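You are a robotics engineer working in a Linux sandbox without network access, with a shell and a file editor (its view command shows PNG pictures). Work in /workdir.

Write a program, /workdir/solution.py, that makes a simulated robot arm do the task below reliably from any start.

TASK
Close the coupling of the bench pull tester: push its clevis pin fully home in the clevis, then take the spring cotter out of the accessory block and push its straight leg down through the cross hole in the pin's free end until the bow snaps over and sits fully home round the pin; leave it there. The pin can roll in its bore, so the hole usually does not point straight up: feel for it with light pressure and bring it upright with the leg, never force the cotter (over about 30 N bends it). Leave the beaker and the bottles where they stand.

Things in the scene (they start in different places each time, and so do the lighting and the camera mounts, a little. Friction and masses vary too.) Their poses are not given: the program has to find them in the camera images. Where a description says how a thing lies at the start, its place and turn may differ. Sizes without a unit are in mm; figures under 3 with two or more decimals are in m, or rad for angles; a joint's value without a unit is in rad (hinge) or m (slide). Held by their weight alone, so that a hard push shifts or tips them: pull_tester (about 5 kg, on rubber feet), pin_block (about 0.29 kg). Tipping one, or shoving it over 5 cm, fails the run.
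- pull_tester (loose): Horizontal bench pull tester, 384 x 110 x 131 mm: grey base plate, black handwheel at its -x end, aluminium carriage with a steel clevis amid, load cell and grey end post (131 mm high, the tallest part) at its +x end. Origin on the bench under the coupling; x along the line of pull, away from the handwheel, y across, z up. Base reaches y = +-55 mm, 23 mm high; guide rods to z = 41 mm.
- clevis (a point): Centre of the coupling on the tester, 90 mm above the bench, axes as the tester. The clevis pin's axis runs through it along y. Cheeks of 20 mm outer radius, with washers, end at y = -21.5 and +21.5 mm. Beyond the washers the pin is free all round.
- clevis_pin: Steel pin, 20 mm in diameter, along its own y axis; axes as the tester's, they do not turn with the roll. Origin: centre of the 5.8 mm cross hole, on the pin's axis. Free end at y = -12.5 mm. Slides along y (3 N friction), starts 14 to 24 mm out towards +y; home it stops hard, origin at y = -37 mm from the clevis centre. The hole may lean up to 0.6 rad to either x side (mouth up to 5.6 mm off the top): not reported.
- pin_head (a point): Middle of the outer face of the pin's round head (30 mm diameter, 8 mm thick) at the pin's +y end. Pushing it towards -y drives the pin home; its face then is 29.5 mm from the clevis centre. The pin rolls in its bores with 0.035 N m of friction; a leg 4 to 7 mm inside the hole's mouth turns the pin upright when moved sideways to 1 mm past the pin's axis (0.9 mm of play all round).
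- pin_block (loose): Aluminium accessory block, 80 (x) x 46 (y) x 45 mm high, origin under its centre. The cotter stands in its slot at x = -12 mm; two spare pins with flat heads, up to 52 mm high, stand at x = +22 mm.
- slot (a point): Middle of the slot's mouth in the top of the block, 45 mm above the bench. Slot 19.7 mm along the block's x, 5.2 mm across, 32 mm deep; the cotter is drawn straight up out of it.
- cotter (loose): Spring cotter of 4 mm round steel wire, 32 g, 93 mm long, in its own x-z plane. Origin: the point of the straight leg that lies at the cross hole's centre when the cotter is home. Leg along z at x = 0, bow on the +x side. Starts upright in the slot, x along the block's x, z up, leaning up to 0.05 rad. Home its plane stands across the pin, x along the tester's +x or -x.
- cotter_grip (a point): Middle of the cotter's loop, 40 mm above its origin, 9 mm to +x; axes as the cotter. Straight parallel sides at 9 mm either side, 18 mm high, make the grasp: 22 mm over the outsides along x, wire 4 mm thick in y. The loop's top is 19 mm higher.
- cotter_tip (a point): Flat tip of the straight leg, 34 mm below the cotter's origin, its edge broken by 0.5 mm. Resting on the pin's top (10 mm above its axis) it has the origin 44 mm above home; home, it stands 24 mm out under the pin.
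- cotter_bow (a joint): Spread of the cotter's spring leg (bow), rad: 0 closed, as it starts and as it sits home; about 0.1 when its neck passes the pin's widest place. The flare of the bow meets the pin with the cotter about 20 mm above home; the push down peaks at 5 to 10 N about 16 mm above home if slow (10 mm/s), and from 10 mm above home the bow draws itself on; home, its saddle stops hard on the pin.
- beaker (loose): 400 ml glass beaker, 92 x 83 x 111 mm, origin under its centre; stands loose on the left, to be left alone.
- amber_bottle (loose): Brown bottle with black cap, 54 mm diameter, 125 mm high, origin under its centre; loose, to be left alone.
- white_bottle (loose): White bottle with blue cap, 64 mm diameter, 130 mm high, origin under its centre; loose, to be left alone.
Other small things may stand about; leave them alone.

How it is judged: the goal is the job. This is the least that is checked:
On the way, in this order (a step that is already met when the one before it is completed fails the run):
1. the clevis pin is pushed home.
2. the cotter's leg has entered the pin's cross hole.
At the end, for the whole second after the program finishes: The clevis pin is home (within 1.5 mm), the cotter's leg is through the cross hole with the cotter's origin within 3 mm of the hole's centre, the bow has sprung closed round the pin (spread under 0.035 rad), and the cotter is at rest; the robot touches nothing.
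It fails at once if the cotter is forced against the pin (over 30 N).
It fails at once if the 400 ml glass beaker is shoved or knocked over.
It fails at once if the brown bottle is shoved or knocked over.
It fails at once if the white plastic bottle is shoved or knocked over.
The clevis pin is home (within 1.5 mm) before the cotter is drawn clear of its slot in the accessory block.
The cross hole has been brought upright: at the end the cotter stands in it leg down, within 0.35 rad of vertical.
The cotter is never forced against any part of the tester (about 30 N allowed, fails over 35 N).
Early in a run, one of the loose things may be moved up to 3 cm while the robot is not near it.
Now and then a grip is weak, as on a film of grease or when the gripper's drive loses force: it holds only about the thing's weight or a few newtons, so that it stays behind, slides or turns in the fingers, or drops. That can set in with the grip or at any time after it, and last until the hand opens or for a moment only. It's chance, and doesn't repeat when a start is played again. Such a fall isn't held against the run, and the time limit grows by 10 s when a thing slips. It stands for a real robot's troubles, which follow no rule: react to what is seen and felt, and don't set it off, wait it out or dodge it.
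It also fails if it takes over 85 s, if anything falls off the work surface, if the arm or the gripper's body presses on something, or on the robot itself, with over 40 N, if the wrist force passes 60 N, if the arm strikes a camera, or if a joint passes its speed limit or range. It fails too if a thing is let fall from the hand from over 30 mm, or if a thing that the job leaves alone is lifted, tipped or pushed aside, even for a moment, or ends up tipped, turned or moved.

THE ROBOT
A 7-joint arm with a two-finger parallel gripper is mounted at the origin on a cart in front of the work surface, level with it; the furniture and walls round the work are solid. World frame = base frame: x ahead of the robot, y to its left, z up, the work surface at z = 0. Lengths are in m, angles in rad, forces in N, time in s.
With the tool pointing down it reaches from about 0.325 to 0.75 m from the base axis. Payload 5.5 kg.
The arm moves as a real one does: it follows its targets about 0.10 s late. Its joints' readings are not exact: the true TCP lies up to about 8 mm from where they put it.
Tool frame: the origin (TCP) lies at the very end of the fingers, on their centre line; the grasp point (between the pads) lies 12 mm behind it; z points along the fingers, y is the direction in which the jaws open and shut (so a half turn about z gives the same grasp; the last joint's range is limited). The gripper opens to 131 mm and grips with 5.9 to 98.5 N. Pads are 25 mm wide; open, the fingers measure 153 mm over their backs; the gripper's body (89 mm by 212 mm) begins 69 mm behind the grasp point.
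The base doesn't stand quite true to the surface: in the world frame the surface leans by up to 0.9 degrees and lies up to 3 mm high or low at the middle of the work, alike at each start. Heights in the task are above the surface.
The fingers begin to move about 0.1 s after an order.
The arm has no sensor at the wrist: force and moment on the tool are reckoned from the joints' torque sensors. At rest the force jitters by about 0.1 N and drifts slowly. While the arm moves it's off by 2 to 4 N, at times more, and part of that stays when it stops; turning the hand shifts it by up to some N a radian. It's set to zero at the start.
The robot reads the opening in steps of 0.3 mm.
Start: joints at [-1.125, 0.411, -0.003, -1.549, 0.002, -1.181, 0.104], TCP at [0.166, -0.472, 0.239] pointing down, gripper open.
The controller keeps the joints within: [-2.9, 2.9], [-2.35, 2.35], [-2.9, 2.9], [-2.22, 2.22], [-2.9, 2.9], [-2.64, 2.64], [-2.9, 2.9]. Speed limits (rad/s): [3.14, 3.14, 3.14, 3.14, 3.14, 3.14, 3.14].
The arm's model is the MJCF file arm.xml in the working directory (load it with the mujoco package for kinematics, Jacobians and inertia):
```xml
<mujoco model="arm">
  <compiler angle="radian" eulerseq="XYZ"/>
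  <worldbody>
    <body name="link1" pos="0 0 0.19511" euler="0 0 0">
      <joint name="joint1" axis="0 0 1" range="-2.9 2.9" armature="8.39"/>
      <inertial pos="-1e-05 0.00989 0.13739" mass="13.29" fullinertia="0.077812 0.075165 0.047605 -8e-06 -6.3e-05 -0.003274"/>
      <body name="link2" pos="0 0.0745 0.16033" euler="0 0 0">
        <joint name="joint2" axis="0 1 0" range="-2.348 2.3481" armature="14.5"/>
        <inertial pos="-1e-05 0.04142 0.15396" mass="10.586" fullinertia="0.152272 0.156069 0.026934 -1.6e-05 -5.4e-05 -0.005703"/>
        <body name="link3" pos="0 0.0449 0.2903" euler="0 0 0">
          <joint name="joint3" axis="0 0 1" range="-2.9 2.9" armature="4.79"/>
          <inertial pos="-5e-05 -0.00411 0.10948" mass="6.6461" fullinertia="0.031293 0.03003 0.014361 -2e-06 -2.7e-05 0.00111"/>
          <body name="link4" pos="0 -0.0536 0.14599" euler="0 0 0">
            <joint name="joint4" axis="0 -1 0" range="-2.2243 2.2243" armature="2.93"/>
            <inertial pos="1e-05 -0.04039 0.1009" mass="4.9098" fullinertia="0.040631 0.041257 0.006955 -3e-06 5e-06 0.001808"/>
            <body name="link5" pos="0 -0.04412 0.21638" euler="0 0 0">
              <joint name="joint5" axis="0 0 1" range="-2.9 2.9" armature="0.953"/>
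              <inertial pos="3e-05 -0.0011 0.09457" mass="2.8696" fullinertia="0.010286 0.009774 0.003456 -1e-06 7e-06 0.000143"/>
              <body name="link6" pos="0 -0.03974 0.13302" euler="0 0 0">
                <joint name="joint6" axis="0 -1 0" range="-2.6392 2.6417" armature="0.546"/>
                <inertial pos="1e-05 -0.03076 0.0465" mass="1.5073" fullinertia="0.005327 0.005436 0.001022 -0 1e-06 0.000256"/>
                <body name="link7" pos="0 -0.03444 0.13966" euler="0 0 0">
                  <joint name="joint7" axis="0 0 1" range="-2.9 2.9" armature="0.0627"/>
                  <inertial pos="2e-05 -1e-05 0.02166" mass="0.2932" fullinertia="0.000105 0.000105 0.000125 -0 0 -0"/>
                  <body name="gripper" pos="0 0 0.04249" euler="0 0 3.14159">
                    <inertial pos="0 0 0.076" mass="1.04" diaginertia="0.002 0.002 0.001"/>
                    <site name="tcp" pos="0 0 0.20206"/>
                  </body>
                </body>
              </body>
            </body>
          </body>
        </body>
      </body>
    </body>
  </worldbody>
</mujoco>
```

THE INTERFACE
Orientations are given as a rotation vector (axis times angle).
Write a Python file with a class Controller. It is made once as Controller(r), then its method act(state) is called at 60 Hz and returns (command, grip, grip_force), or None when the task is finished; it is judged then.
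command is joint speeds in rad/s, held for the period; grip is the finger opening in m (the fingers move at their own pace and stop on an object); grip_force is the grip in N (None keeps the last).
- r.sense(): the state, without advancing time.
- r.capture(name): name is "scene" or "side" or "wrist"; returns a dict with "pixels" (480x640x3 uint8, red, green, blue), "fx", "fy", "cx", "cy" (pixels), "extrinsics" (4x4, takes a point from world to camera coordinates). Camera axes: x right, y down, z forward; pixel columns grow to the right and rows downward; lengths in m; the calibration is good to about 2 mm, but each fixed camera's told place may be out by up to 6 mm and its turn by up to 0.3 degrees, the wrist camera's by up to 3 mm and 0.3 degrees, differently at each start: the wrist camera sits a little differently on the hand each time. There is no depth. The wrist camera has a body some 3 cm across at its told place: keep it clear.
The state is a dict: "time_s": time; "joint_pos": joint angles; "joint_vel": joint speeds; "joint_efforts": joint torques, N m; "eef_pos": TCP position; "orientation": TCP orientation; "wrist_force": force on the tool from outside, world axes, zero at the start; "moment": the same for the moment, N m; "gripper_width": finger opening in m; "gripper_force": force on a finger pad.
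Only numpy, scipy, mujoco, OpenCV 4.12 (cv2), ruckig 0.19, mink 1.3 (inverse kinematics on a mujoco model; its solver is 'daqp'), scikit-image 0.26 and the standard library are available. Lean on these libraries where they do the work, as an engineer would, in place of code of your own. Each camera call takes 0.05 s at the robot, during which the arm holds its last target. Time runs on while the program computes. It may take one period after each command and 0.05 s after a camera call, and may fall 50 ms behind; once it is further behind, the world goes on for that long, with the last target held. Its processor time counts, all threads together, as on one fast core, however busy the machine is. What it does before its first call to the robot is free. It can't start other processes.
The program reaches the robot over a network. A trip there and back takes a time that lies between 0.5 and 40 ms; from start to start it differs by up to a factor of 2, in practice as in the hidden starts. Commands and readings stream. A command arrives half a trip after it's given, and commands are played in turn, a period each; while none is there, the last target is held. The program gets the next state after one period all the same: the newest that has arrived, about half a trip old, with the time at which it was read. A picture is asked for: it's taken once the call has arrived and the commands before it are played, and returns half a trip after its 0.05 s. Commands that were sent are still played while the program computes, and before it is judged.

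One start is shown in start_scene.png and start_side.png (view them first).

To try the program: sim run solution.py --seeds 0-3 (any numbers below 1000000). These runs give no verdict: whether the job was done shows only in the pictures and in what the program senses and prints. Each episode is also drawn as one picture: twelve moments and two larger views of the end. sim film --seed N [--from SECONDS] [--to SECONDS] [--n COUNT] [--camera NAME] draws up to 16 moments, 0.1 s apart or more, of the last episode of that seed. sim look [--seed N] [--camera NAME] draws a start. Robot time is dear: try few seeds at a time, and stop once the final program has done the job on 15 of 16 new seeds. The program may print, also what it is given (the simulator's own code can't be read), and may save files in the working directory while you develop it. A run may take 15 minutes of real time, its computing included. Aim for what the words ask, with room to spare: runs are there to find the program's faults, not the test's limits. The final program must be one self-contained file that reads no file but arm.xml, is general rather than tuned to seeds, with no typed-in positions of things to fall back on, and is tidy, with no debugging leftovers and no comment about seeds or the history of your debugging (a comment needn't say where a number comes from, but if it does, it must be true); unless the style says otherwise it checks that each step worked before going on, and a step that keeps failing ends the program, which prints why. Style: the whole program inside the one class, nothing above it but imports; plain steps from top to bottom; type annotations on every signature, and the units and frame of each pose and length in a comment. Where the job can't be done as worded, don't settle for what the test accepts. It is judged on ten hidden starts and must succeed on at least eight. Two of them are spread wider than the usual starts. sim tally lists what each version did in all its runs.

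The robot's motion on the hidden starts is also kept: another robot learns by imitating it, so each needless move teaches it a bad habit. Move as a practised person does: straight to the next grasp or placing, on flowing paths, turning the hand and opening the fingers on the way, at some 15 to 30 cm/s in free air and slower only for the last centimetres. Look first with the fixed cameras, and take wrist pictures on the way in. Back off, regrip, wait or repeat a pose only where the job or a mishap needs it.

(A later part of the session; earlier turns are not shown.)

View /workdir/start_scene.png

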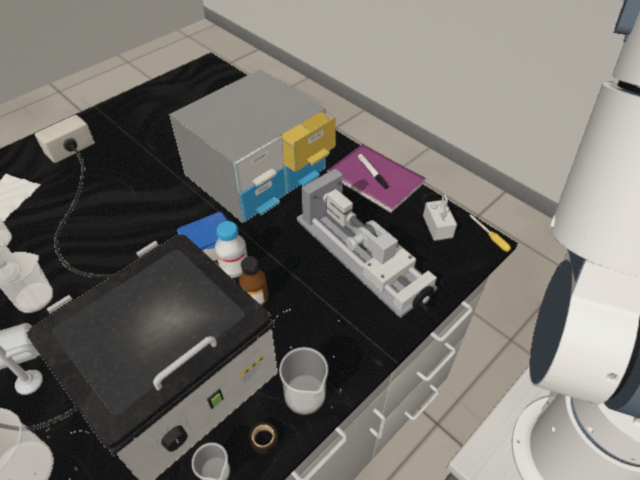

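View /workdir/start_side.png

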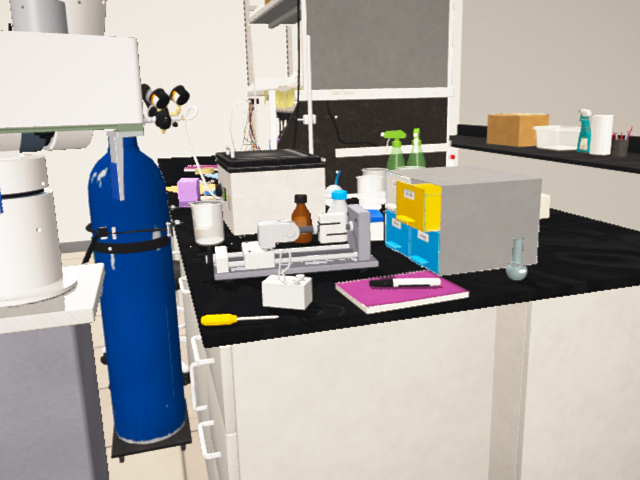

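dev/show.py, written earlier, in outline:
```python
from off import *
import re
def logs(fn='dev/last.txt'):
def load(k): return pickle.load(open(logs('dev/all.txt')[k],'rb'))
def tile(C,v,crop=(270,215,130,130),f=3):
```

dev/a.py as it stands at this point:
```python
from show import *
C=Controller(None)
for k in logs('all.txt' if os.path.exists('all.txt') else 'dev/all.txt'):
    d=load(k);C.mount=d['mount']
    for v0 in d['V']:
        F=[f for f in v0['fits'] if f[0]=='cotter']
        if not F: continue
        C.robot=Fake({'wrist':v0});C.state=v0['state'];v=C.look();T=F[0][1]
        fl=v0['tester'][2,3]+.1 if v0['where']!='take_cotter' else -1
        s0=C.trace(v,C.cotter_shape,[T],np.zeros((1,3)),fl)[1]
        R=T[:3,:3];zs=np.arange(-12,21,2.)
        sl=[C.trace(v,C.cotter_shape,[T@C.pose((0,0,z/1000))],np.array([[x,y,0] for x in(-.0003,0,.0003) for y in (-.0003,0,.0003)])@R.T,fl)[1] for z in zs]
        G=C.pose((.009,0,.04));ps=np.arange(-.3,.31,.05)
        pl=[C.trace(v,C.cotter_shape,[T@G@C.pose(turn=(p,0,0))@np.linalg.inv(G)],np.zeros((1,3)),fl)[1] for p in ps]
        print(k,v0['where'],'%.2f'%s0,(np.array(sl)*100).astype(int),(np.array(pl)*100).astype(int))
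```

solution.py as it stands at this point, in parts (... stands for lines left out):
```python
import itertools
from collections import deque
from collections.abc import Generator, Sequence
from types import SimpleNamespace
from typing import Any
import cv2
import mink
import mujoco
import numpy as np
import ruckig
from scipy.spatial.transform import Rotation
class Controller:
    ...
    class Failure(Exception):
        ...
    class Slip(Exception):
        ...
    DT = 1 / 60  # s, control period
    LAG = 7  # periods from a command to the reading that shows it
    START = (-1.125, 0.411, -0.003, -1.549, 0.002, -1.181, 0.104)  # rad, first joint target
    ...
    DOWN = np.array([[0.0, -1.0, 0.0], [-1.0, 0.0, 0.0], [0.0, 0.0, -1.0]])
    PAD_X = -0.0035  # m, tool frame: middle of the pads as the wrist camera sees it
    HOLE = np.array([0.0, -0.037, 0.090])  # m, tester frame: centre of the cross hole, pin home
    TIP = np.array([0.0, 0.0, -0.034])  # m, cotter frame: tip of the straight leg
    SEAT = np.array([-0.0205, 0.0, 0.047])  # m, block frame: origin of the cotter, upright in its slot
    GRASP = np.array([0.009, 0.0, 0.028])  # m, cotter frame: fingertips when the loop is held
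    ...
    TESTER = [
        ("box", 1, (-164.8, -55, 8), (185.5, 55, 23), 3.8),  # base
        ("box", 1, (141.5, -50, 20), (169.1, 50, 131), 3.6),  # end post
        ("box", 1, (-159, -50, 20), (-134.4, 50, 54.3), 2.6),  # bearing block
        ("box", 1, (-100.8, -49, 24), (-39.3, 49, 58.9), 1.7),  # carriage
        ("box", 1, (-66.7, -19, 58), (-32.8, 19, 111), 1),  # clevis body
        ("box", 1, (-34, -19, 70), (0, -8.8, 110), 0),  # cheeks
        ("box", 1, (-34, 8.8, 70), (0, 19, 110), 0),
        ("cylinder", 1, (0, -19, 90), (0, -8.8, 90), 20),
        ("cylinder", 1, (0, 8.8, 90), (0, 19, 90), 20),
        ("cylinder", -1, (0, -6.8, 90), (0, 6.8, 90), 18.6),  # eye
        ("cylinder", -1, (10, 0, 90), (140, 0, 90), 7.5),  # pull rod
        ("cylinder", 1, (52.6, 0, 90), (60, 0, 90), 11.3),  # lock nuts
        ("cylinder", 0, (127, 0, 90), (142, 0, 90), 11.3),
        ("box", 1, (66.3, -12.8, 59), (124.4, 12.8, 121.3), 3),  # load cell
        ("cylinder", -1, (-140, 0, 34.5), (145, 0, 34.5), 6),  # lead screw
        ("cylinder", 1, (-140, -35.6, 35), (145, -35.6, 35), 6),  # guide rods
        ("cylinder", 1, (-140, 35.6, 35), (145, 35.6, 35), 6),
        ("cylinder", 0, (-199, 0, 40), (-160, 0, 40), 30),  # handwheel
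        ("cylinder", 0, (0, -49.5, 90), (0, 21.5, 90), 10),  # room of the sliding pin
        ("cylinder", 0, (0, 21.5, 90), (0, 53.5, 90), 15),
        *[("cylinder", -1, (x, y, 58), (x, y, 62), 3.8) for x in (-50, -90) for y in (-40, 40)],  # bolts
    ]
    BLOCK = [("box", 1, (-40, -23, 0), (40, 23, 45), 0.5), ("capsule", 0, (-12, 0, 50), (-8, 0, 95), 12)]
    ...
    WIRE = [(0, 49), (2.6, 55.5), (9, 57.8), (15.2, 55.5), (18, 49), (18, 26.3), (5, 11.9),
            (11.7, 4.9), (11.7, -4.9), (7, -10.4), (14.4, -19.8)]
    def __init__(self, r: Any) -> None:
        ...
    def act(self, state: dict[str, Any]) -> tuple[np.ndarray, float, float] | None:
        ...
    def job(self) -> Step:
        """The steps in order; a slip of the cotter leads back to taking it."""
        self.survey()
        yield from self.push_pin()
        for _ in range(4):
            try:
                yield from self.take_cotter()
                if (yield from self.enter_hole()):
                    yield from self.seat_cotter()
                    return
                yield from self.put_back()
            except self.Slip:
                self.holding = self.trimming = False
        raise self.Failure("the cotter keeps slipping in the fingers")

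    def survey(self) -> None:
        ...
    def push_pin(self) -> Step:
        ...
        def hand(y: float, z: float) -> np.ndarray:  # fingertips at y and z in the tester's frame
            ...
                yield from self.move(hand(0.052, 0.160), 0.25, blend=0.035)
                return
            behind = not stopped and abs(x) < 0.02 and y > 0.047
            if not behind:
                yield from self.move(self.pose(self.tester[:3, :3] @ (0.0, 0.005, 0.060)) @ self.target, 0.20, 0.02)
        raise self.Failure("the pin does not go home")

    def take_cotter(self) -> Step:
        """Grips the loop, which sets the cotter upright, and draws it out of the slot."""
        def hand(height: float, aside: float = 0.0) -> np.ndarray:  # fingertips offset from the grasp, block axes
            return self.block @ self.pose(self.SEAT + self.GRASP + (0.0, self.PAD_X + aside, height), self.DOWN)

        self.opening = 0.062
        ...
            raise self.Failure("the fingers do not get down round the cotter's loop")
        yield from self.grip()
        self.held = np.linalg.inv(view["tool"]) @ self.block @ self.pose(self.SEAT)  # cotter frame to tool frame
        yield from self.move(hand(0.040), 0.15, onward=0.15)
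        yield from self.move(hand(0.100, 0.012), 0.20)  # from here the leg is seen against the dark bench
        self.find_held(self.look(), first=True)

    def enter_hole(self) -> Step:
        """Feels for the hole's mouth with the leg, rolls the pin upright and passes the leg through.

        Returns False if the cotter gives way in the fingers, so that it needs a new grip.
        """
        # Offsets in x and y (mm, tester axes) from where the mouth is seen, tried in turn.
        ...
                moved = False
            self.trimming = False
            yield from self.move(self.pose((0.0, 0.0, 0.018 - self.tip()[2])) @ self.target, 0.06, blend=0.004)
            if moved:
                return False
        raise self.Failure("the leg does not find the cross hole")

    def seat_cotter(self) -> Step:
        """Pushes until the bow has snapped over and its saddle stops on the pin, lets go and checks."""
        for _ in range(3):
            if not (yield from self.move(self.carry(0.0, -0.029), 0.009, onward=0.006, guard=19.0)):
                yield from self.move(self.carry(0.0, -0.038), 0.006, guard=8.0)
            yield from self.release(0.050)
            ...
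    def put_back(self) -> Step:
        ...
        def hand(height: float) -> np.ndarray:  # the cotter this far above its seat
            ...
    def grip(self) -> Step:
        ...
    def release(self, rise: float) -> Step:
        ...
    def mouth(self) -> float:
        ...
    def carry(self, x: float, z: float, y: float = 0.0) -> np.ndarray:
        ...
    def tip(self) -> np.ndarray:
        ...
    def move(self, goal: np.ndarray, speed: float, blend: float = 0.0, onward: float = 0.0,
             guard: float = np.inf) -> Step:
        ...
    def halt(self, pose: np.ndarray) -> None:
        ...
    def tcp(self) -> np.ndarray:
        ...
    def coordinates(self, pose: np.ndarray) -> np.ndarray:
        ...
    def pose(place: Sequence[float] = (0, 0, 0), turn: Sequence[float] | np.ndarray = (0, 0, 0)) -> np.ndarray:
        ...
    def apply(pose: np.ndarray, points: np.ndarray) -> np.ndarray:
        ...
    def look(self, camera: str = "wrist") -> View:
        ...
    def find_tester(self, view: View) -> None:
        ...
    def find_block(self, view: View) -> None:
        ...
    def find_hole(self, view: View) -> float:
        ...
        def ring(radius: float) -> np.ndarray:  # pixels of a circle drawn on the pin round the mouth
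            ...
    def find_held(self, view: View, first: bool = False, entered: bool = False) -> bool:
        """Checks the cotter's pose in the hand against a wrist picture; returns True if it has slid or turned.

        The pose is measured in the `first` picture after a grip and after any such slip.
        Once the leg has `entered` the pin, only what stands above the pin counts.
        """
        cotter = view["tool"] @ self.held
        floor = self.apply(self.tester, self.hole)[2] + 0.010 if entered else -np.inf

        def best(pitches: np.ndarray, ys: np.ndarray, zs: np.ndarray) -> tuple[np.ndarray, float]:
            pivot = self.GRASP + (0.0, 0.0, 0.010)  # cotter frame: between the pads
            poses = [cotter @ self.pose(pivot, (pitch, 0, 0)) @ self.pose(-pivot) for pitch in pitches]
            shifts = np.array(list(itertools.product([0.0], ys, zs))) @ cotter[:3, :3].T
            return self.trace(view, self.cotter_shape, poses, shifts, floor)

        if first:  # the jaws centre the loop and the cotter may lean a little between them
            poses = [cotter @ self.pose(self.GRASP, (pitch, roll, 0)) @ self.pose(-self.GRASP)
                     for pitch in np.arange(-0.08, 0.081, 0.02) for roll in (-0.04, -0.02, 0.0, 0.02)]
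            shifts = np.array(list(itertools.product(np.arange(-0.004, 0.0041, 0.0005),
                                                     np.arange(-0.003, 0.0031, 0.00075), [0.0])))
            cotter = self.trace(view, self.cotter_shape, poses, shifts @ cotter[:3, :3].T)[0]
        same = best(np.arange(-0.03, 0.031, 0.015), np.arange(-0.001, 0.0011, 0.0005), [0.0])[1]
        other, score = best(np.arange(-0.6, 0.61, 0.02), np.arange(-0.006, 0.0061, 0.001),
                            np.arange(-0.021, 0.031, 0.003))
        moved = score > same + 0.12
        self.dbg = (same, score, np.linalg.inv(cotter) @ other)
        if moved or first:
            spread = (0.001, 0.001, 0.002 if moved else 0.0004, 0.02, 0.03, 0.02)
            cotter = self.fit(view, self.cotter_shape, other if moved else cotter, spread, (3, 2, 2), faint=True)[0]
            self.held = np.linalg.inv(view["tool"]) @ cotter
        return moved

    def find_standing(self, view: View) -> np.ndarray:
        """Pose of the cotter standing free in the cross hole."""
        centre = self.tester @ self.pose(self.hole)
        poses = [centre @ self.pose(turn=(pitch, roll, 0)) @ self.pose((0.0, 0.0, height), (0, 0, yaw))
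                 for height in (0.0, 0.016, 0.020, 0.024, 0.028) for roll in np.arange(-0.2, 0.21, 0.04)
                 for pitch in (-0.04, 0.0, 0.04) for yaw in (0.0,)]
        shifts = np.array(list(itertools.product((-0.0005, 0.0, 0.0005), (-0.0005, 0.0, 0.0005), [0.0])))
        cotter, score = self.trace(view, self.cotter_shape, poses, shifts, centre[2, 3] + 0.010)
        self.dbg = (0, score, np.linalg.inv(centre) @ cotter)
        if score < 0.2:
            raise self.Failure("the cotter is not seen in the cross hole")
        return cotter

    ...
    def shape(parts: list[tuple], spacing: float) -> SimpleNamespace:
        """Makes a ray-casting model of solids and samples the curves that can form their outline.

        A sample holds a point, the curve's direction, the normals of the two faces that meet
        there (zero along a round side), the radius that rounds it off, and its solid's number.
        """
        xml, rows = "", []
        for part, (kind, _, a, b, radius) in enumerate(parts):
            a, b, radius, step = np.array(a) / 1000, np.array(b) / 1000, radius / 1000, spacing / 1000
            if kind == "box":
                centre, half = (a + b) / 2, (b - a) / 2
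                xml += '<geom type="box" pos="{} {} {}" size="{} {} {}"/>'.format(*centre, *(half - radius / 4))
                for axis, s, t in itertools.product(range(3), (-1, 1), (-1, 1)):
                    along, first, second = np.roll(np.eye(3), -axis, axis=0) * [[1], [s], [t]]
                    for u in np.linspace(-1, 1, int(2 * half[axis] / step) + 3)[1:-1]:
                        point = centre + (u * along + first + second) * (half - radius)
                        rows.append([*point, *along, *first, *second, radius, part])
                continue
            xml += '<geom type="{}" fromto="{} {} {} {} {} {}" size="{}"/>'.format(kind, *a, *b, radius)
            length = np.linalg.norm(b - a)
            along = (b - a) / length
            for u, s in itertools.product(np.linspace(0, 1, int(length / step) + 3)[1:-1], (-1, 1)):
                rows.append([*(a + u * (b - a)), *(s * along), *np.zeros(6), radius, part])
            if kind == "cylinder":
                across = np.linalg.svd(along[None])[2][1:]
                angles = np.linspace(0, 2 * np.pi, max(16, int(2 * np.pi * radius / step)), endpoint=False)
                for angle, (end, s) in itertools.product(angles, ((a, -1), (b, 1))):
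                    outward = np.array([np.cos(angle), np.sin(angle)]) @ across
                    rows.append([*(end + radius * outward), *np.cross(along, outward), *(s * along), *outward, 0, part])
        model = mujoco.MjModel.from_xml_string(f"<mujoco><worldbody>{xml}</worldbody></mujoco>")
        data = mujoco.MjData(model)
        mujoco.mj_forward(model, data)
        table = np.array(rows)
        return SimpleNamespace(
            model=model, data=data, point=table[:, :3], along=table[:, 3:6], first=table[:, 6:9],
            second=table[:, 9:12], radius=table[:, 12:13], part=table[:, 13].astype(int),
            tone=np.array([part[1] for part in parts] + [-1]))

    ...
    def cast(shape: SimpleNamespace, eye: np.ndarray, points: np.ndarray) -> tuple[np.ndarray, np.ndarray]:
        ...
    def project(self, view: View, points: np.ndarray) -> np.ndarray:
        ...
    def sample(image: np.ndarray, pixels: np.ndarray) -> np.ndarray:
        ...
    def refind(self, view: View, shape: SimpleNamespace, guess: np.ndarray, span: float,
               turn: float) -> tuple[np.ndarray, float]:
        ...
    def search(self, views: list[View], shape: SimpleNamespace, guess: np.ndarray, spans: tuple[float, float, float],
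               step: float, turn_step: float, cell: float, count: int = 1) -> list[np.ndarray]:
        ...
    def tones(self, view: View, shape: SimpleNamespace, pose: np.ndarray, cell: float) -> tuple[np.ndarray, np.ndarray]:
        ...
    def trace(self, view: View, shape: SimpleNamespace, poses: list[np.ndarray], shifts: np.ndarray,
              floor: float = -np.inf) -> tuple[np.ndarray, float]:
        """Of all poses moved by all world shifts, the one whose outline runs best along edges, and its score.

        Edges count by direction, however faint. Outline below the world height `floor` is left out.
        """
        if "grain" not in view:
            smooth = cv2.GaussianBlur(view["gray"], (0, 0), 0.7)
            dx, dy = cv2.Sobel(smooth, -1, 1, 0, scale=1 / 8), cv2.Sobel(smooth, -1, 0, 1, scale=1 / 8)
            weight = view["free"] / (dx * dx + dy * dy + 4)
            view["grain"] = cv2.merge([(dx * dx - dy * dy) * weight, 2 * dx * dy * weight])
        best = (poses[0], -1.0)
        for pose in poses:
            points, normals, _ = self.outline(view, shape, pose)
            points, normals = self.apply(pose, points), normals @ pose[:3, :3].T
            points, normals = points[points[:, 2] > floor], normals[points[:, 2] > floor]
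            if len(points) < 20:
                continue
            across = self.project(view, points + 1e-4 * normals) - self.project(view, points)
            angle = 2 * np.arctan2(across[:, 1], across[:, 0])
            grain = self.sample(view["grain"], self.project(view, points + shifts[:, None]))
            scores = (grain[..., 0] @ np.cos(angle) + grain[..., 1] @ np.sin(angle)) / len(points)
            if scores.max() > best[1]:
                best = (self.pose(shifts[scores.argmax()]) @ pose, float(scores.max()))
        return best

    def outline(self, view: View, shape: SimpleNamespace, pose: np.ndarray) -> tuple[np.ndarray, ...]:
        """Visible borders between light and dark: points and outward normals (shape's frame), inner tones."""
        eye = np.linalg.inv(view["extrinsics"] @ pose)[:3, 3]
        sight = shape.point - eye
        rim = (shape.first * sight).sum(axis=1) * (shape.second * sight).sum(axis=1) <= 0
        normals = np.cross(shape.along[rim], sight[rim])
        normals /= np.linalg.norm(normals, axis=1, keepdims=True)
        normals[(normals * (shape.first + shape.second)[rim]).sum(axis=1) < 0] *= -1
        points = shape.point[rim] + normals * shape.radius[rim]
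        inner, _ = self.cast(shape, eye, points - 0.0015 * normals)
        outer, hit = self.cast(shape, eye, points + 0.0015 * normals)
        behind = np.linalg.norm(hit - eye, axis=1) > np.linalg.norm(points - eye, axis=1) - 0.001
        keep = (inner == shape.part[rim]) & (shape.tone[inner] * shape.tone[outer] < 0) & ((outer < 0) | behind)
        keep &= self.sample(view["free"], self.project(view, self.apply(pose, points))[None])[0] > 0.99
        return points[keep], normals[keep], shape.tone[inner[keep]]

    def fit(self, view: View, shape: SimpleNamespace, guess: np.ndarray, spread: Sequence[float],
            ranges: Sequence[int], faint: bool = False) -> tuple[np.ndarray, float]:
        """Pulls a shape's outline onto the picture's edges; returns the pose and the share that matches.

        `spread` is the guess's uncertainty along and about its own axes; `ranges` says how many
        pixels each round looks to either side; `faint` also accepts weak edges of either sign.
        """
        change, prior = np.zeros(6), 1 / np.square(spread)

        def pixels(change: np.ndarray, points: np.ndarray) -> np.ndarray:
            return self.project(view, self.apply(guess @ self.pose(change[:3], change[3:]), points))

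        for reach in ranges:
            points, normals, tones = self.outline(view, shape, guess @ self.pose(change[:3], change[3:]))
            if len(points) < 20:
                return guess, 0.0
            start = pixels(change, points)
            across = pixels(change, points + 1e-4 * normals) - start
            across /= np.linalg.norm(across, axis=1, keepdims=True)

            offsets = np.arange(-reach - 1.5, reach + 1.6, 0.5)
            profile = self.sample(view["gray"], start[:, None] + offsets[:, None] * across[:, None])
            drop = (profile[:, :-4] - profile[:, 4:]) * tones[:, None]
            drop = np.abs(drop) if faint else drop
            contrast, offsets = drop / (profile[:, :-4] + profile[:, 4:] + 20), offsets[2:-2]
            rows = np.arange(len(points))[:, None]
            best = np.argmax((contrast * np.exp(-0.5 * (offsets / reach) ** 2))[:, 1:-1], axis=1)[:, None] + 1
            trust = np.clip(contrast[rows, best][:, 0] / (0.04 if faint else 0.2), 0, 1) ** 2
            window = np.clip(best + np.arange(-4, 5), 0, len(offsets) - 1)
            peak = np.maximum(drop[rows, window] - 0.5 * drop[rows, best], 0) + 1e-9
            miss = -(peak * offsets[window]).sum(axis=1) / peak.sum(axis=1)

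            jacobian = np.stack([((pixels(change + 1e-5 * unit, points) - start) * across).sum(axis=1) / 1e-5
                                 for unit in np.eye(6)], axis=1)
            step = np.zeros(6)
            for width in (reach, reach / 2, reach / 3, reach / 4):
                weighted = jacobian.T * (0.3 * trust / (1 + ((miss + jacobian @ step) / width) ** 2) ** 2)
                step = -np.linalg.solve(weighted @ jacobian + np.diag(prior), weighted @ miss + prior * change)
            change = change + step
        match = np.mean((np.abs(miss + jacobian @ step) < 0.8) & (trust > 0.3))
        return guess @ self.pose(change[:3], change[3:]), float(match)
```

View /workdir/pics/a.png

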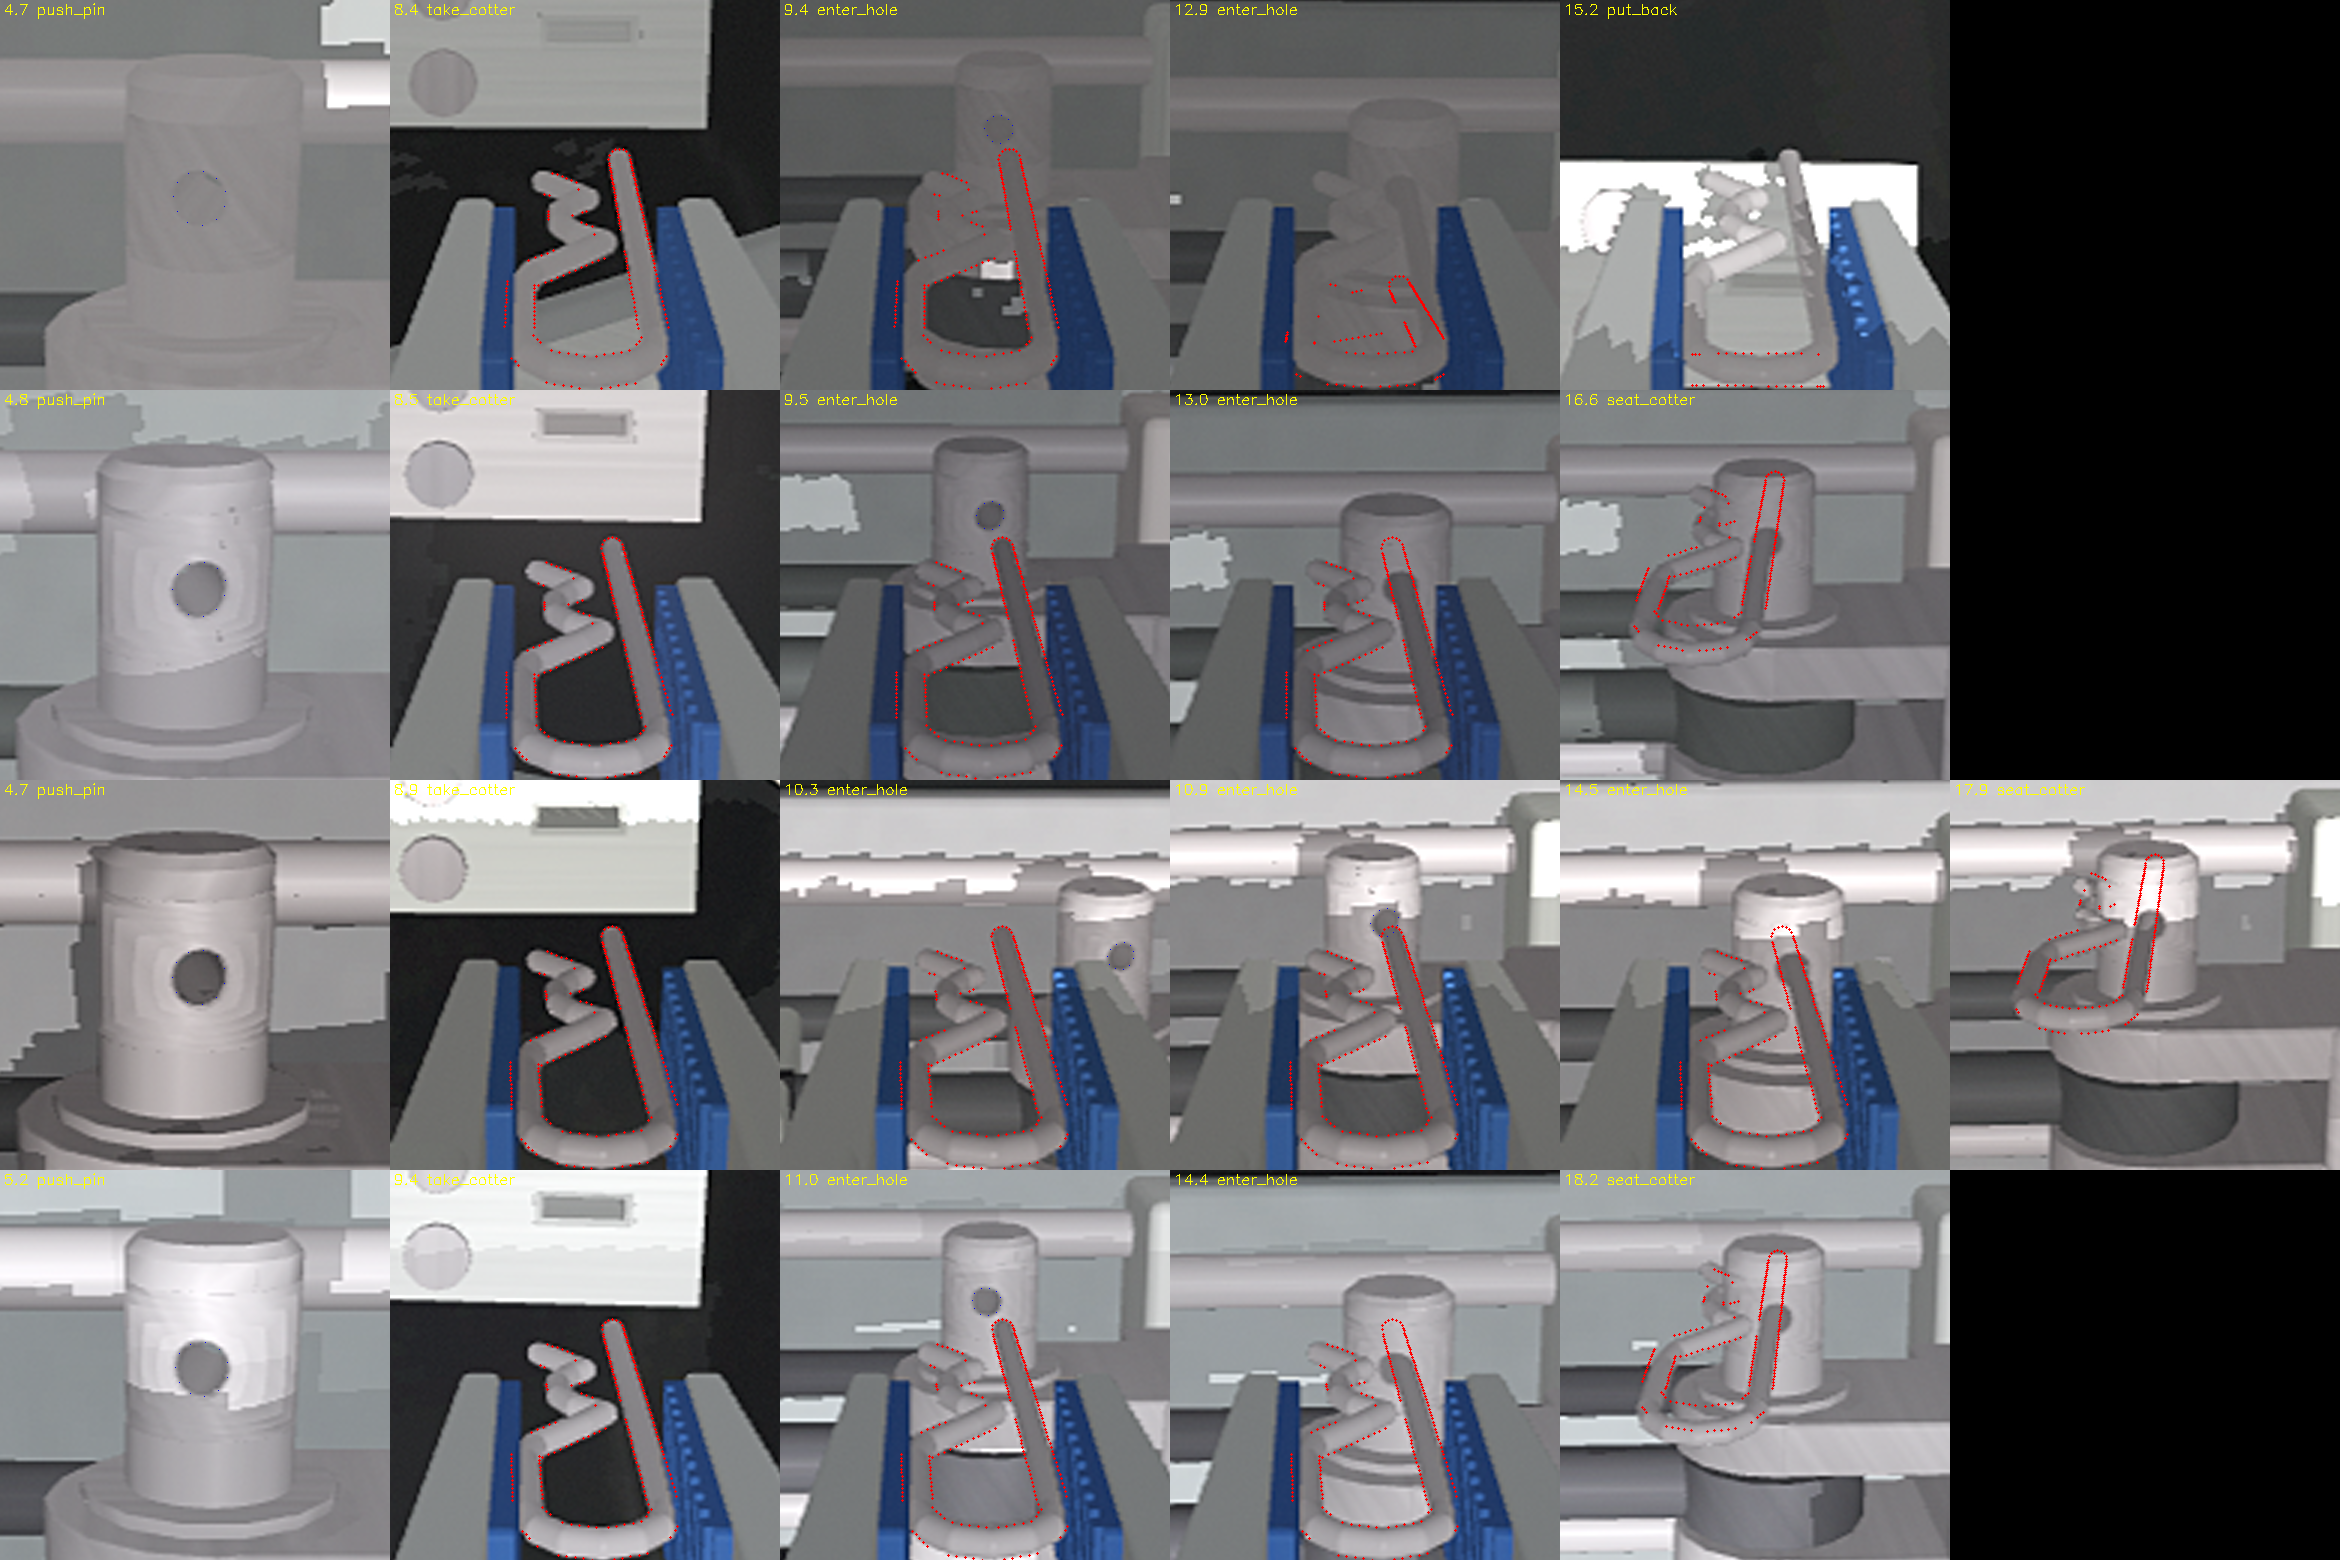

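```bash
cd /workdir; python - <<'E'
s=open('solution.py').read()
a=s.index("        best = (poses[0], -1.0)");b=s.index("    def outline(self")
s=s[:a]+'''        best = (poses[0], 0.0)
        for pose in poses:
            points, _, along, _ = self.outline(view, shape, pose)
            points, along = self.apply(pose, points), along @ pose[:3, :3].T
            points, along = points[points[:, 2] > floor], along[points[:, 2] > floor]
            if len(points) < 20:
                continue
            run = self.project(view, points + shape.spacing * along) - self.project(view, points)
            length, angle = np.hypot(*run.T), 2 * np.arctan2(run[:, 1], run[:, 0])
            grain = self.sample(view["grain"], self.project(view, points + shifts[:, None]))
            scores = -(grain[..., 0] @ (length * np.cos(angle)) + grain[..., 1] @ (length * np.sin(angle)))
            scores /= np.sqrt(length.sum())
            if scores.max() > best[1]:
                best = (self.pose(shifts[scores.argmax()]) @ pose, float(scores.max()))
        return best

'''+s[b:]
s=s.replace("points and outward normals (shape's frame), inner tones.","points, normals, directions (shape's frame), inner tones.")
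s=s.replace("return points[keep], normals[keep], shape.tone","return points[keep], normals[keep], shape.along[rim][keep], shape.tone")
s=s.replace("points, normals, tones = self.outline","points, normals, _, tones = self.outline")
s=s.replace("model=model, data=data, point","model=model, data=data, spacing=spacing / 1000, point")
s=s.replace("moved = score > same + 0.12","moved = score > 1.25 * same").replace("np.arange(-0.6, 0.61, 0.02)","np.arange(-0.5, 0.51, 0.02)").replace("if score < 0.2:","if score < 3:")
open('solution.py','w').write(s)
E
cd dev; cat > held_test.py <<'E'
from show import *
C=Controller(None);rng=np.random.default_rng(0)
for k in logs('dev/all.txt'):
    d=load(k);C.mount=d['mount'];H=None
    for i,v0 in enumerate(d['V']):
        if v0['where']=='take_cotter' and d['V'][min(i+1,len(d['V'])-1)]['where']=='enter_hole':
            C.robot=Fake({'wrist':v0});C.state=v0['state'];C.held=v0['held'];C.find_held(C.look(),first=True);H=C.held
        elif v0['where']!='enter_hole': continue
        C.robot=Fake({'wrist':v0});C.state=v0['state'];v=C.look();C.tester=d['V'][min(i+1,len(d['V'])-1)]['tester'];C.held=H
        ent=C.apply(np.linalg.inv(C.tester)@v['tool']@H,C.TIP)[2]<.098
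        t=time.time();m=C.find_held(v,entered=ent);t=time.time()-t;out='%d %s %d %s %.1f %.1f %.2fs |'%(k,v0['where'],ent,m,*C.dbg[:2],t)
        for dz,p in ((.004,0),(-.01,0),(.012,0),(0,.1),(.005,-.25)):
            C.held=H@C.pose((.009,0,.038+dz),(p,0,0))@C.pose((-.009,0,-.038));m=C.find_held(v,entered=ent)
            out+=' %d %.2f %s'%(m,C.dbg[1]/max(C.dbg[0],.1),((C.apply(np.linalg.inv(H)@C.held,C.TIP)-C.TIP)*1000).round(1))
        print(out)
E
OMP_NUM_THREADS=1 python held_test.py;  python -c "
from show import *
trace(load(4),('enter_hole','seat_cotter'),6)"
```

```text
0 take_cotter 0 False 13.2 13.2 0.08s | 0 1.07 [ 0. -0.  4.] 1 1.84 [-0.5  1.3 -4.2] 1 2.27 [ 0.  -0.  -0.1] 1 2.40 [-0.  -0.  -0.1] 1 7.06 [ 0.2 -0.5  1.7]
0 enter_hole 0 False 7.9 7.8 0.07s | 0 1.13 [ 0. -0.  4.] 1 1.51 [-0.1  0.2 -0.7] 1 1.92 [-0.1  0.1 -0. ] 1 2.37 [-0.1  0.1 -0. ] 1 3.28 [ 0.1 -0.3  1.8]
0 enter_hole 1 False 7.7 7.7 0.07s | 0 1.12 [ 0. -0.  4.] 0 1.14 [  0.   0. -10.] 1 2.17 [-0.3  0.7 -3.2] 1 1.56 [ 0. -0.  0.] 1 5.37 [-0.1  0.  -1.1]
0 enter_hole 1 False 7.9 7.6 0.07s | 0 1.21 [ 0. -0.  4.] 0 1.20 [  0.   0. -10.] 1 1.71 [ 0.  26.4 16.7] 1 1.37 [ 0.1  1.3 -2.9] 1 3.93 [-0.1  1.9 -5.1]
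1 take_cotter 0 False 10.9 10.9 0.08s | 0 1.00 [-0.  0.  4.] 1 1.38 [ 0.1 -0.7  2.2] 1 1.58 [ 0.1 -0.8  2.3] 1 2.03 [-0.  0.  0.] 1 4.33 [ 0.1 -0.4  1.2]
1 enter_hole 0 False 8.5 8.6 0.09s | 0 1.00 [-0.  0.  4.] 1 1.63 [ 0.1 -0.6  2.1] 1 1.42 [ 0.1 -1.   3. ] 1 1.50 [ 0.   0.1 -0. ] 1 2.47 [ 0.2 -1.4  5.4]
1 enter_hole 1 False 9.5 9.3 0.08s | 0 1.02 [-0.  0.  4.] 0 1.11 [ -0.   0. -10.] 1 1.58 [ 0.1 -0.2 -0.6] 1 1.40 [ 0.1 -0.2  2.9] 1 3.68 [-0.2  1.9 -5.2]
1 enter_hole 1 False 8.9 8.9 0.07s | 0 1.02 [-0.  0.  4.] 0 1.06 [ -0.   0. -10.] 1 1.90 [-0.5 32.1 11.3] 1 1.29 [0.1 0.1 0.1] 1 2.71 [ 0.1  0.3 -1. ]
2 take_cotter 0 False 13.1 13.1 0.08s | 0 1.03 [ 0. -0.  4.] 1 1.44 [-0.7  1.9 -6.5] 1 2.30 [ 0.3 -0.8  2.6] 1 2.16 [-0.   0.1 -0.1] 1 4.26 [-0.2  0.6 -2. ]
2 enter_hole 0 False 9.1 9.0 0.07s | 0 1.12 [ 0. -0.  4.] 1 1.74 [-0.3  0.1 -0.7] 1 2.14 [ 0.1 -0.9  3.2] 1 2.23 [-0.  -0.6  2.6] 1 2.22 [ 0.  -1.1  2.2]
2 enter_hole 1 False 8.9 8.7 0.07s | 0 1.02 [ 0. -0.  4.] 0 0.99 [ -0.  -0. -10.] 1 2.19 [ 0.1 -1.4  2.7] 1 1.72 [-0.5  1.5  5.8] 1 3.85 [ 0.  -1.5  2.1]
2 enter_hole 1 False 8.4 8.8 0.07s | 0 1.02 [ 0. -0.  4.] 0 1.07 [ -0.  -0. -10.] 1 3.29 [-0.2  1.6 -6.1] 0 1.12 [0.  7.2 0.4] 1 2.72 [-0.   0.8 -4.9]
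3 take_cotter 0 False 12.3 12.0 0.07s | 0 1.06 [-0.  0.  4.] 1 1.56 [-0.4  1.9 -6.6] 1 1.63 [0.  0.  0.1] 1 2.03 [0.  0.  0.1] 1 15.84 [-0.   0.3 -0.9]
3 enter_hole 0 False 6.6 6.9 0.07s | 0 1.18 [-0.  0.  4.] 1 1.85 [ 0.3 -1.3  5.2] 1 1.65 [ 0.1 -0.6  3. ] 1 2.13 [ 0.2 -0.6  3. ] 1 7.10 [-0.1  0.4 -0.8]
3 enter_hole 1 False 5.6 5.3 0.05s | 1 1.28 [-0.1 21.9  9.8] 1 1.96 [-0.1 22.8  7.7] 1 2.24 [-0.2 18.  21.1] 1 1.34 [-0.1 -0.3  2.8] 1 10.34 [-0.  -2.5  5.1]
4 take_cotter 0 False 13.8 13.8 0.08s | 0 1.01 [ 0. -0.  4.] 1 1.68 [-0.6  1.8 -6.5] 1 2.32 [-0.3  0.8 -3.1] 1 2.09 [-0.3  0.8 -2.8] 1 6.58 [-0.2  0.5 -1.9]
4 enter_hole 0 False 10.4 10.4 0.07s | 0 1.02 [ 0. -0.  4.] 1 1.70 [-0.4  1.1 -3.6] 1 1.95 [-0.1 -0.1  0.1] 1 2.04 [-0.2  0.3 -2.4] 1 2.43 [ 0.2 -1.   2.4]
4 enter_hole 1 False 9.3 9.3 0.06s | 0 1.13 [ 0. -0.  4.] 1 1.49 [ 0.1 -0.3 -0.4] 1 1.82 [-1.5  6.5  9.6] 1 1.44 [-0.   0.  -0.1] 1 3.07 [-1.2  5.6 12.6]
5 take_cotter 0 False 13.5 13.6 0.07s | 0 1.02 [0. 0. 4.] 1 1.53 [-0.6  1.8 -6.6] 1 2.41 [ 0.3 -0.8  2.7] 1 2.11 [-0.3  0.9 -2.9] 1 5.47 [-0.2  0.6 -2. ]
5 enter_hole 0 False 10.7 10.6 0.07s | 0 1.05 [0. 0. 4.] 0 1.16 [  0.   0. -10.] 1 2.54 [ 0.2 -0.9  2.9] 1 1.94 [-0.1 -0.1  0.1] 1 5.74 [ 0.4 -1.5  5.1]
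5 enter_hole 0 False 10.4 10.4 0.07s | 0 1.09 [0. 0. 4.] 1 1.43 [-0.7  1.7 -6.6] 1 2.31 [-0.1 -0.2  0.1] 1 2.16 [-0.1 -0.2  0.1] 1 2.49 [-0.1 -0.  -0.9]
5 enter_hole 1 False 9.0 9.0 0.05s | 0 0.97 [0. 0. 4.] 1 1.60 [-0.8  0.1 -0.6] 1 2.25 [ 0.7  2.1 -0.1] 0 1.20 [0.  7.2 0.4] 1 4.90 [-1.8  5.5 12.6]
6 take_cotter 0 False 13.0 13.0 0.07s | 0 1.02 [ 0. -0.  4.] 1 1.56 [-0.6  1.9 -6.5] 1 2.46 [-0.3  1.  -3.2] 1 2.29 [-0.3  1.  -2.9] 1 5.04 [-0.5  1.3 -4.7]
6 enter_hole 0 False 9.0 8.9 0.07s | 0 1.06 [ 0. -0.  4.] 1 1.46 [-0.7  1.7 -6.5] 1 2.14 [-0.2 -0.2  0.2] 1 2.34 [ 0.1 -1.2  3.2] 1 2.79 [ 0.  -1.   2.4]
6 enter_hole 1 False 8.0 7.8 0.05s | 0 1.15 [ 0. -0.  4.] 1 1.35 [-0.1  0.1 -0.7] 1 2.38 [ 0.9  4.5 -2.9] 0 1.23 [0.  7.2 0.4] 1 3.64 [1.1 2.8 0.6]
8.52 11 cmd [ -56.9 -114.8   24. ] meas [ -56.7 -116.6   23. ] trim [0. 0. 0.] F [1.9 2.4 0.6] 20.7 60
8.77 11 cmd [ -55.7 -112.4   24.1] meas [ -57.4 -115.3   23.8] trim [0. 0. 0.] F [ 1.1  0.8 -0.5] 20.7 60
8.87 11 cmd [ -49.8 -100.3   24.3] meas [ -56.5 -114.2   24.8] trim [0. 0. 0.] F [0.  0.2 0.6] 20.7 60
8.97 11 cmd [-39.1 -78.2  24.7] meas [ -50.2 -103.9   27.2] trim [0. 0. 0.] F [-0.4 -0.5 -0.6] 20.7 60
9.07 11 cmd [-26.8 -53.   25.1] meas [-40.2 -82.3  27.5] trim [0. 0. 0.] F [0.5 1.3 0.2] 20.7 60
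9.17 11 cmd [-14.7 -28.   25.5] meas [-27.9 -55.5  27.5] trim [0. 0. 0.] F [-1.2  0.7  1. ] 20.7 60
9.27 11 cmd [-5.4 -8.9 25.8] meas [-15.9 -29.6  27.5] trim [0. 0. 0.] F [1.  0.7 0.4] 20.7 60
9.37 11 cmd [-1.5 -0.8 26. ] meas [-6.1 -8.4 27.2] trim [0. 0. 0.] F [0.8 4.1 0.6] 20.7 60
9.47 12 cmd [-2.1 -0.5 26.9] meas [-2.6  1.1 27.5] trim [0. 0. 0.] F [2.3 2.7 0.4] 20.7 60
9.74 12 cmd [-1.9 -0.4 25.4] meas [-2.3  0.3 27.5] trim [-0.  -0.3 -0.2] F [ 1.5  1.5 -0.3] 20.7 60
9.84 12 cmd [-1.7 -0.2 22.9] meas [-2.7 -0.2 26.3] trim [ 0.1 -0.4 -0.3] F [1.6 3.  0.8] 20.7 60
9.94 12 cmd [-1.5 -0.1 20.4] meas [-1.4 -0.3 23.8] trim [ 0.1 -0.4 -0.3] F [0.8 3.  0.7] 20.7 60
10.04 13 cmd [-1.4 -0.  18.5] meas [ 0.3 -0.2 21.5] trim [ 0.  -0.4 -0.4] F [-0.4  3.5 -0.4] 20.7 60
10.14 13 cmd [-1.4 -0.  17. ] meas [-0.4 -0.6 18.8] trim [-0.4 -0.2 -0.5] F [-0.3  2.3  1.4] 20.7 60
10.24 13 cmd [-1.4 -0.  15.5] meas [-1.3 -0.6 16.9] trim [-0.4  0.  -0.4] F [-0.   3.1 -0. ] 20.7 60
10.34 13 cmd [-1.4 -0.  14. ] meas [-1.6 -0.8 15.5] trim [-0.3  0.2 -0.3] F [-0.7  1.7  1.4] 20.7 60
10.44 13 cmd [-1.4 -0.  12.7] meas [-1.6 -0.7 14. ] trim [-0.2  0.4 -0.2] F [-1.   1.6  1.3] 20.7 60
10.54 14 cmd [-1.4 -0.  12. ] meas [-1.8 -0.8 12.5] trim [-0.1  0.6 -0.1] F [-0.8  2.8  0.8] 20.7 60
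10.64 14 cmd [-1.4 -0.  11.4] meas [-1.7 -0.7 11.8] trim [ 0.1  0.7 -0. ] F [-0.1  3.1  0.4] 20.7 60
10.74 14 cmd [-1.4 -0.  10.8] meas [-1.5 -0.7 11.4] trim [0.2 0.9 0.1] F [-0.9  3.  -0. ] 20.7 60
10.84 14 cmd [-1.4 -0.  10.2] meas [-1.4 -0.7 10.9] trim [0.2 1.1 0.1] F [-0.6  2.4  0.5] 20.7 60
10.94 14 cmd [-1.4 -0.   9.6] meas [-1.5 -0.7 10.3] trim [0.3 1.3 0.1] F [-0.6  4.1  0.2] 20.7 60
11.04 14 cmd [-1.4 -0.   9. ] meas [-1.5 -0.4  9.7] trim [0.4 1.5 0.2] F [0.5 3.4 0.9] 20.7 60
11.14 14 cmd [-1.4 -0.   8.4] meas [-1.5  0.3  9.1] trim [0.4 1.5 0.2] F [-0.3  2.9  1. ] 20.7 60
11.24 14 cmd [-1.4 -0.   7.8] meas [-1.5  0.6  8.5] trim [0.4 1.3 0.2] F [-1.   3.2  1.1] 20.7 60
11.34 14 cmd [-1.4 -0.   7.2] meas [-1.4  0.4  7.9] trim [0.3 1.1 0.2] F [-0.6  3.   1.5] 20.7 60
11.44 14 cmd [-1.4 -0.   6.6] meas [-1.4  0.4  7.3] trim [0.3 1.  0.2] F [-0.9  3.8  1.3] 20.7 60
11.54 14 cmd [-1.4 -0.   6.1] meas [-1.4  0.4  6.7] trim [0.3 0.9 0.2] F [-0.4  3.5  0.6] 20.7 60
11.64 15 cmd [-1.2 -0.   5.9] meas [-1.4  0.4  6.2] trim [0.3 0.7 0.2] F [ 0.7  3.7 -0.3] 20.7 60
11.74 15 cmd [-0.3 -0.   5.2] meas [-1.4  0.3  5.9] trim [0.3 0.6 0.2] F [1.2 3.5 0.4] 20.7 60
11.84 15 cmd [ 0.7 -0.   4.5] meas [-1.9  0.3  4.6] trim [0.5 0.4 0.3] F [1.8 3.  0.4] 20.7 60
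11.94 15 cmd [ 1.4 -0.   4. ] meas [-1.5  0.3  3.3] trim [1.  0.2 0.6] F [0.8 2.9 0.5] 20.7 60
12.04 16 cmd [1.1 0.  3.5] meas [0.3 0.6 3.1] trim [ 1.3 -0.1  1. ] F [-1.7  2.4  0.2] 20.7 60
12.14 16 cmd [ 0.6 -0.   2.5] meas [0.5 0.6 3.2] trim [ 1.4 -0.3  1.2] F [-2.1  2.8 -0.7] 20.4 60
12.24 16 cmd [ 0.1 -0.   1.4] meas [0.6 0.2 3.1] trim [ 1.4 -0.5  1.2] F [-2.6  4.3 -0.5] 20.4 60
12.34 17 cmd [-0.   0.   0.2] meas [ 0.9 -0.2  3.1] trim [ 1.3 -0.5  0.9] F [-3.9  4.3  1.4] 20.4 60
12.44 17 cmd [-0.   0.  -1.8] meas [ 2.  -0.4  2.5] trim [ 0.8 -0.3  0.3] F [-5.3  4.2  1.6] 20.4 60
12.54 17 cmd [ 0.  -0.  -3.8] meas [ 1.8 -0.6  0. ] trim [ 0.2 -0.  -0.2] F [-3.9  3.3  0.9] 20.4 60
12.64 17 cmd [ 0.  -0.  -5.8] meas [ 1.6 -0.6 -2.8] trim [-0.2  0.3 -0.5] F [-2.8  3.6  2.3] 20.4 60
12.74 17 cmd [ 0.  -0.  -7.8] meas [ 1.3 -0.7 -5.5] trim [-0.5  0.5 -0.6] F [-1.4  2.2  0.7] 20.7 60
12.84 17 cmd [ 0.  -0.  -9.8] meas [ 1.1 -0.8 -7.7] trim [-0.8  0.8 -0.5] F [0.8 2.2 0.4] 20.7 60
12.94 17 cmd [  0.   -0.  -11.7] meas [ 0.3 -0.9 -9.8] trim [-0.9  1.1 -0.4] F [-0.5  2.1  1.4] 20.7 60
13.11 18 cmd [  0.   -0.  -12.6] meas [ -0.3  -1.  -12.4] trim [-0.9  1.2 -0.4] F [0.8 3.  1.4] 20.7 60
13.21 18 cmd [  0.   -0.  -13.5] meas [ -0.2  -1.  -12.6] trim [-0.9  1.2 -0.4] F [0.7 3.9 2.7] 20.7 60
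13.31 18 cmd [  0.   -0.  -14.4] meas [  0.1  -0.9 -13.4] trim [-0.9  1.2 -0.4] F [2.8 3.4 4.3] 20.7 60
13.41 18 cmd [  0.   -0.  -15.3] meas [  0.4  -0.4 -14.1] trim [-0.9  1.2 -0.4] F [3.2 3.1 5.2] 20.7 60
13.51 18 cmd [  0.   -0.  -16.2] meas [  0.8  -0.2 -14.9] trim [-0.9  1.2 -0.4] F [4.4 2.4 6.5] 20.7 60
13.61 18 cmd [  0.   -0.  -17.1] meas [  0.9  -0.1 -15.5] trim [-0.9  1.2 -0.4] F [ 4.6  3.  10.7] 20.7 60
13.71 18 cmd [  0.  -0. -18.] meas [  1.1  -0.2 -15.9] trim [-0.9  1.2 -0.4] F [ 3.5  3.8 14.2] 20.7 60
13.81 18 cmd [  0.   -0.  -18.9] meas [  1.    0.  -17.1] trim [-0.9  1.2 -0.4] F [5.6 2.6 9.1] 20.7 60
13.91 18 cmd [  0.   -0.  -19.8] meas [  1.    0.  -18.3] trim [-0.9  1.2 -0.4] F [6.1 3.3 7.3] 20.7 60
14.01 18 cmd [  0.   -0.  -20.7] meas [  0.9   0.1 -19.4] trim [-0.9  1.2 -0.4] F [6.5 3.3 6.5] 20.7 60
14.11 18 cmd [  0.   -0.  -21.6] meas [  0.8   0.2 -20.6] trim [-0.9  1.2 -0.4] F [6.6 2.3 2.7] 20.7 60
14.21 18 cmd [  0.   -0.  -22.5] meas [  0.8   0.2 -21.6] trim [-0.9  1.2 -0.4] F [6.8 3.4 2.9] 20.7 60
14.31 18 cmd [  0.   -0.  -23.4] meas [  0.9   0.2 -22.3] trim [-0.9  1.2 -0.4] F [5.9 3.8 2.7] 20.7 60
14.41 18 cmd [  0.   -0.  -24.3] meas [  0.8   0.3 -23.7] trim [-0.9  1.2 -0.4] F [ 7.   3.4 -0.7] 20.7 60
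14.51 18 cmd [  0.   -0.  -25.2] meas [  0.8   0.3 -24.5] trim [-0.9  1.2 -0.4] F [6.8 3.9 1.4] 20.7 60
14.61 18 cmd [  0.   -0.  -26.1] meas [  0.7   0.3 -25.4] trim [-0.9  1.2 -0.4] F [7.5 2.6 0.4] 20.7 60
14.71 18 cmd [  0.  -0. -27.] meas [  0.7   0.3 -26.5] trim [-0.9  1.2 -0.4] F [ 7.1  3.2 -0.3] 20.7 60
14.81 18 cmd [  0.   -0.  -27.9] meas [  0.7   0.3 -27.5] trim [-0.9  1.2 -0.4] F [ 7.7  1.8 -0.9] 20.7 60
14.91 18 cmd [  0.   -0.  -28.8] meas [  0.6   0.3 -28.5] trim [-0.9  1.2 -0.4] F [ 7.2  2.1 -2.3] 20.7 60
15.01 19 cmd [  0.   -0.  -29.4] meas [  0.4   0.3 -29.5] trim [-0.9  1.2 -0.4] F [ 7.3  1.1 -3.1] 20.7 60
15.11 19 cmd [  0.  -0. -30.] meas [  0.    0.3 -30.3] trim [-0.9  1.2 -0.4] F [ 7.2  0.6 -2.8] 20.7 60
15.21 19 cmd [  0.   -0.  -30.6] meas [ -0.    0.3 -30.9] trim [-0.9  1.2 -0.4] F [ 7.2  1.4 -2.9] 20.7 60
15.31 19 cmd [  0.   -0.  -31.2] meas [ -0.2   0.2 -31.5] trim [-0.9  1.2 -0.4] F [ 6.8  1.9 -4.2] 20.7 60
15.41 19 cmd [  0.   -0.  -31.8] meas [ -0.3   0.2 -32.1] trim [-0.9  1.2 -0.4] F [ 4.9  2.3 -1.3] 20.7 60
15.51 19 cmd [  0.   -0.  -32.4] meas [ -0.5   0.1 -32.5] trim [-0.9  1.2 -0.4] F [ 5.4  2.3 -0.6] 20.7 60
15.61 19 cmd [  0.  -0. -33.] meas [ -0.6   0.1 -32.8] trim [-0.9  1.2 -0.4] F [5.4 2.5 1.6] 20.7 60
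15.71 19 cmd [  0.   -0.  -33.6] meas [ -0.5   0.  -33.2] trim [-0.9  1.2 -0.4] F [5.1 2.  3.9] 20.7 60
15.81 19 cmd [  0.   -0.  -33.7] meas [ -0.4   0.1 -33.6] trim [-0.9  1.2 -0.4] F [4.8 2.  6.9] 20.7 60
15.91 19 cmd [  0.   -0.  -33.7] meas [ -0.3   0.1 -33.8] trim [-0.9  1.2 -0.4] F [5.3 1.9 8.1] 20.7 60
```

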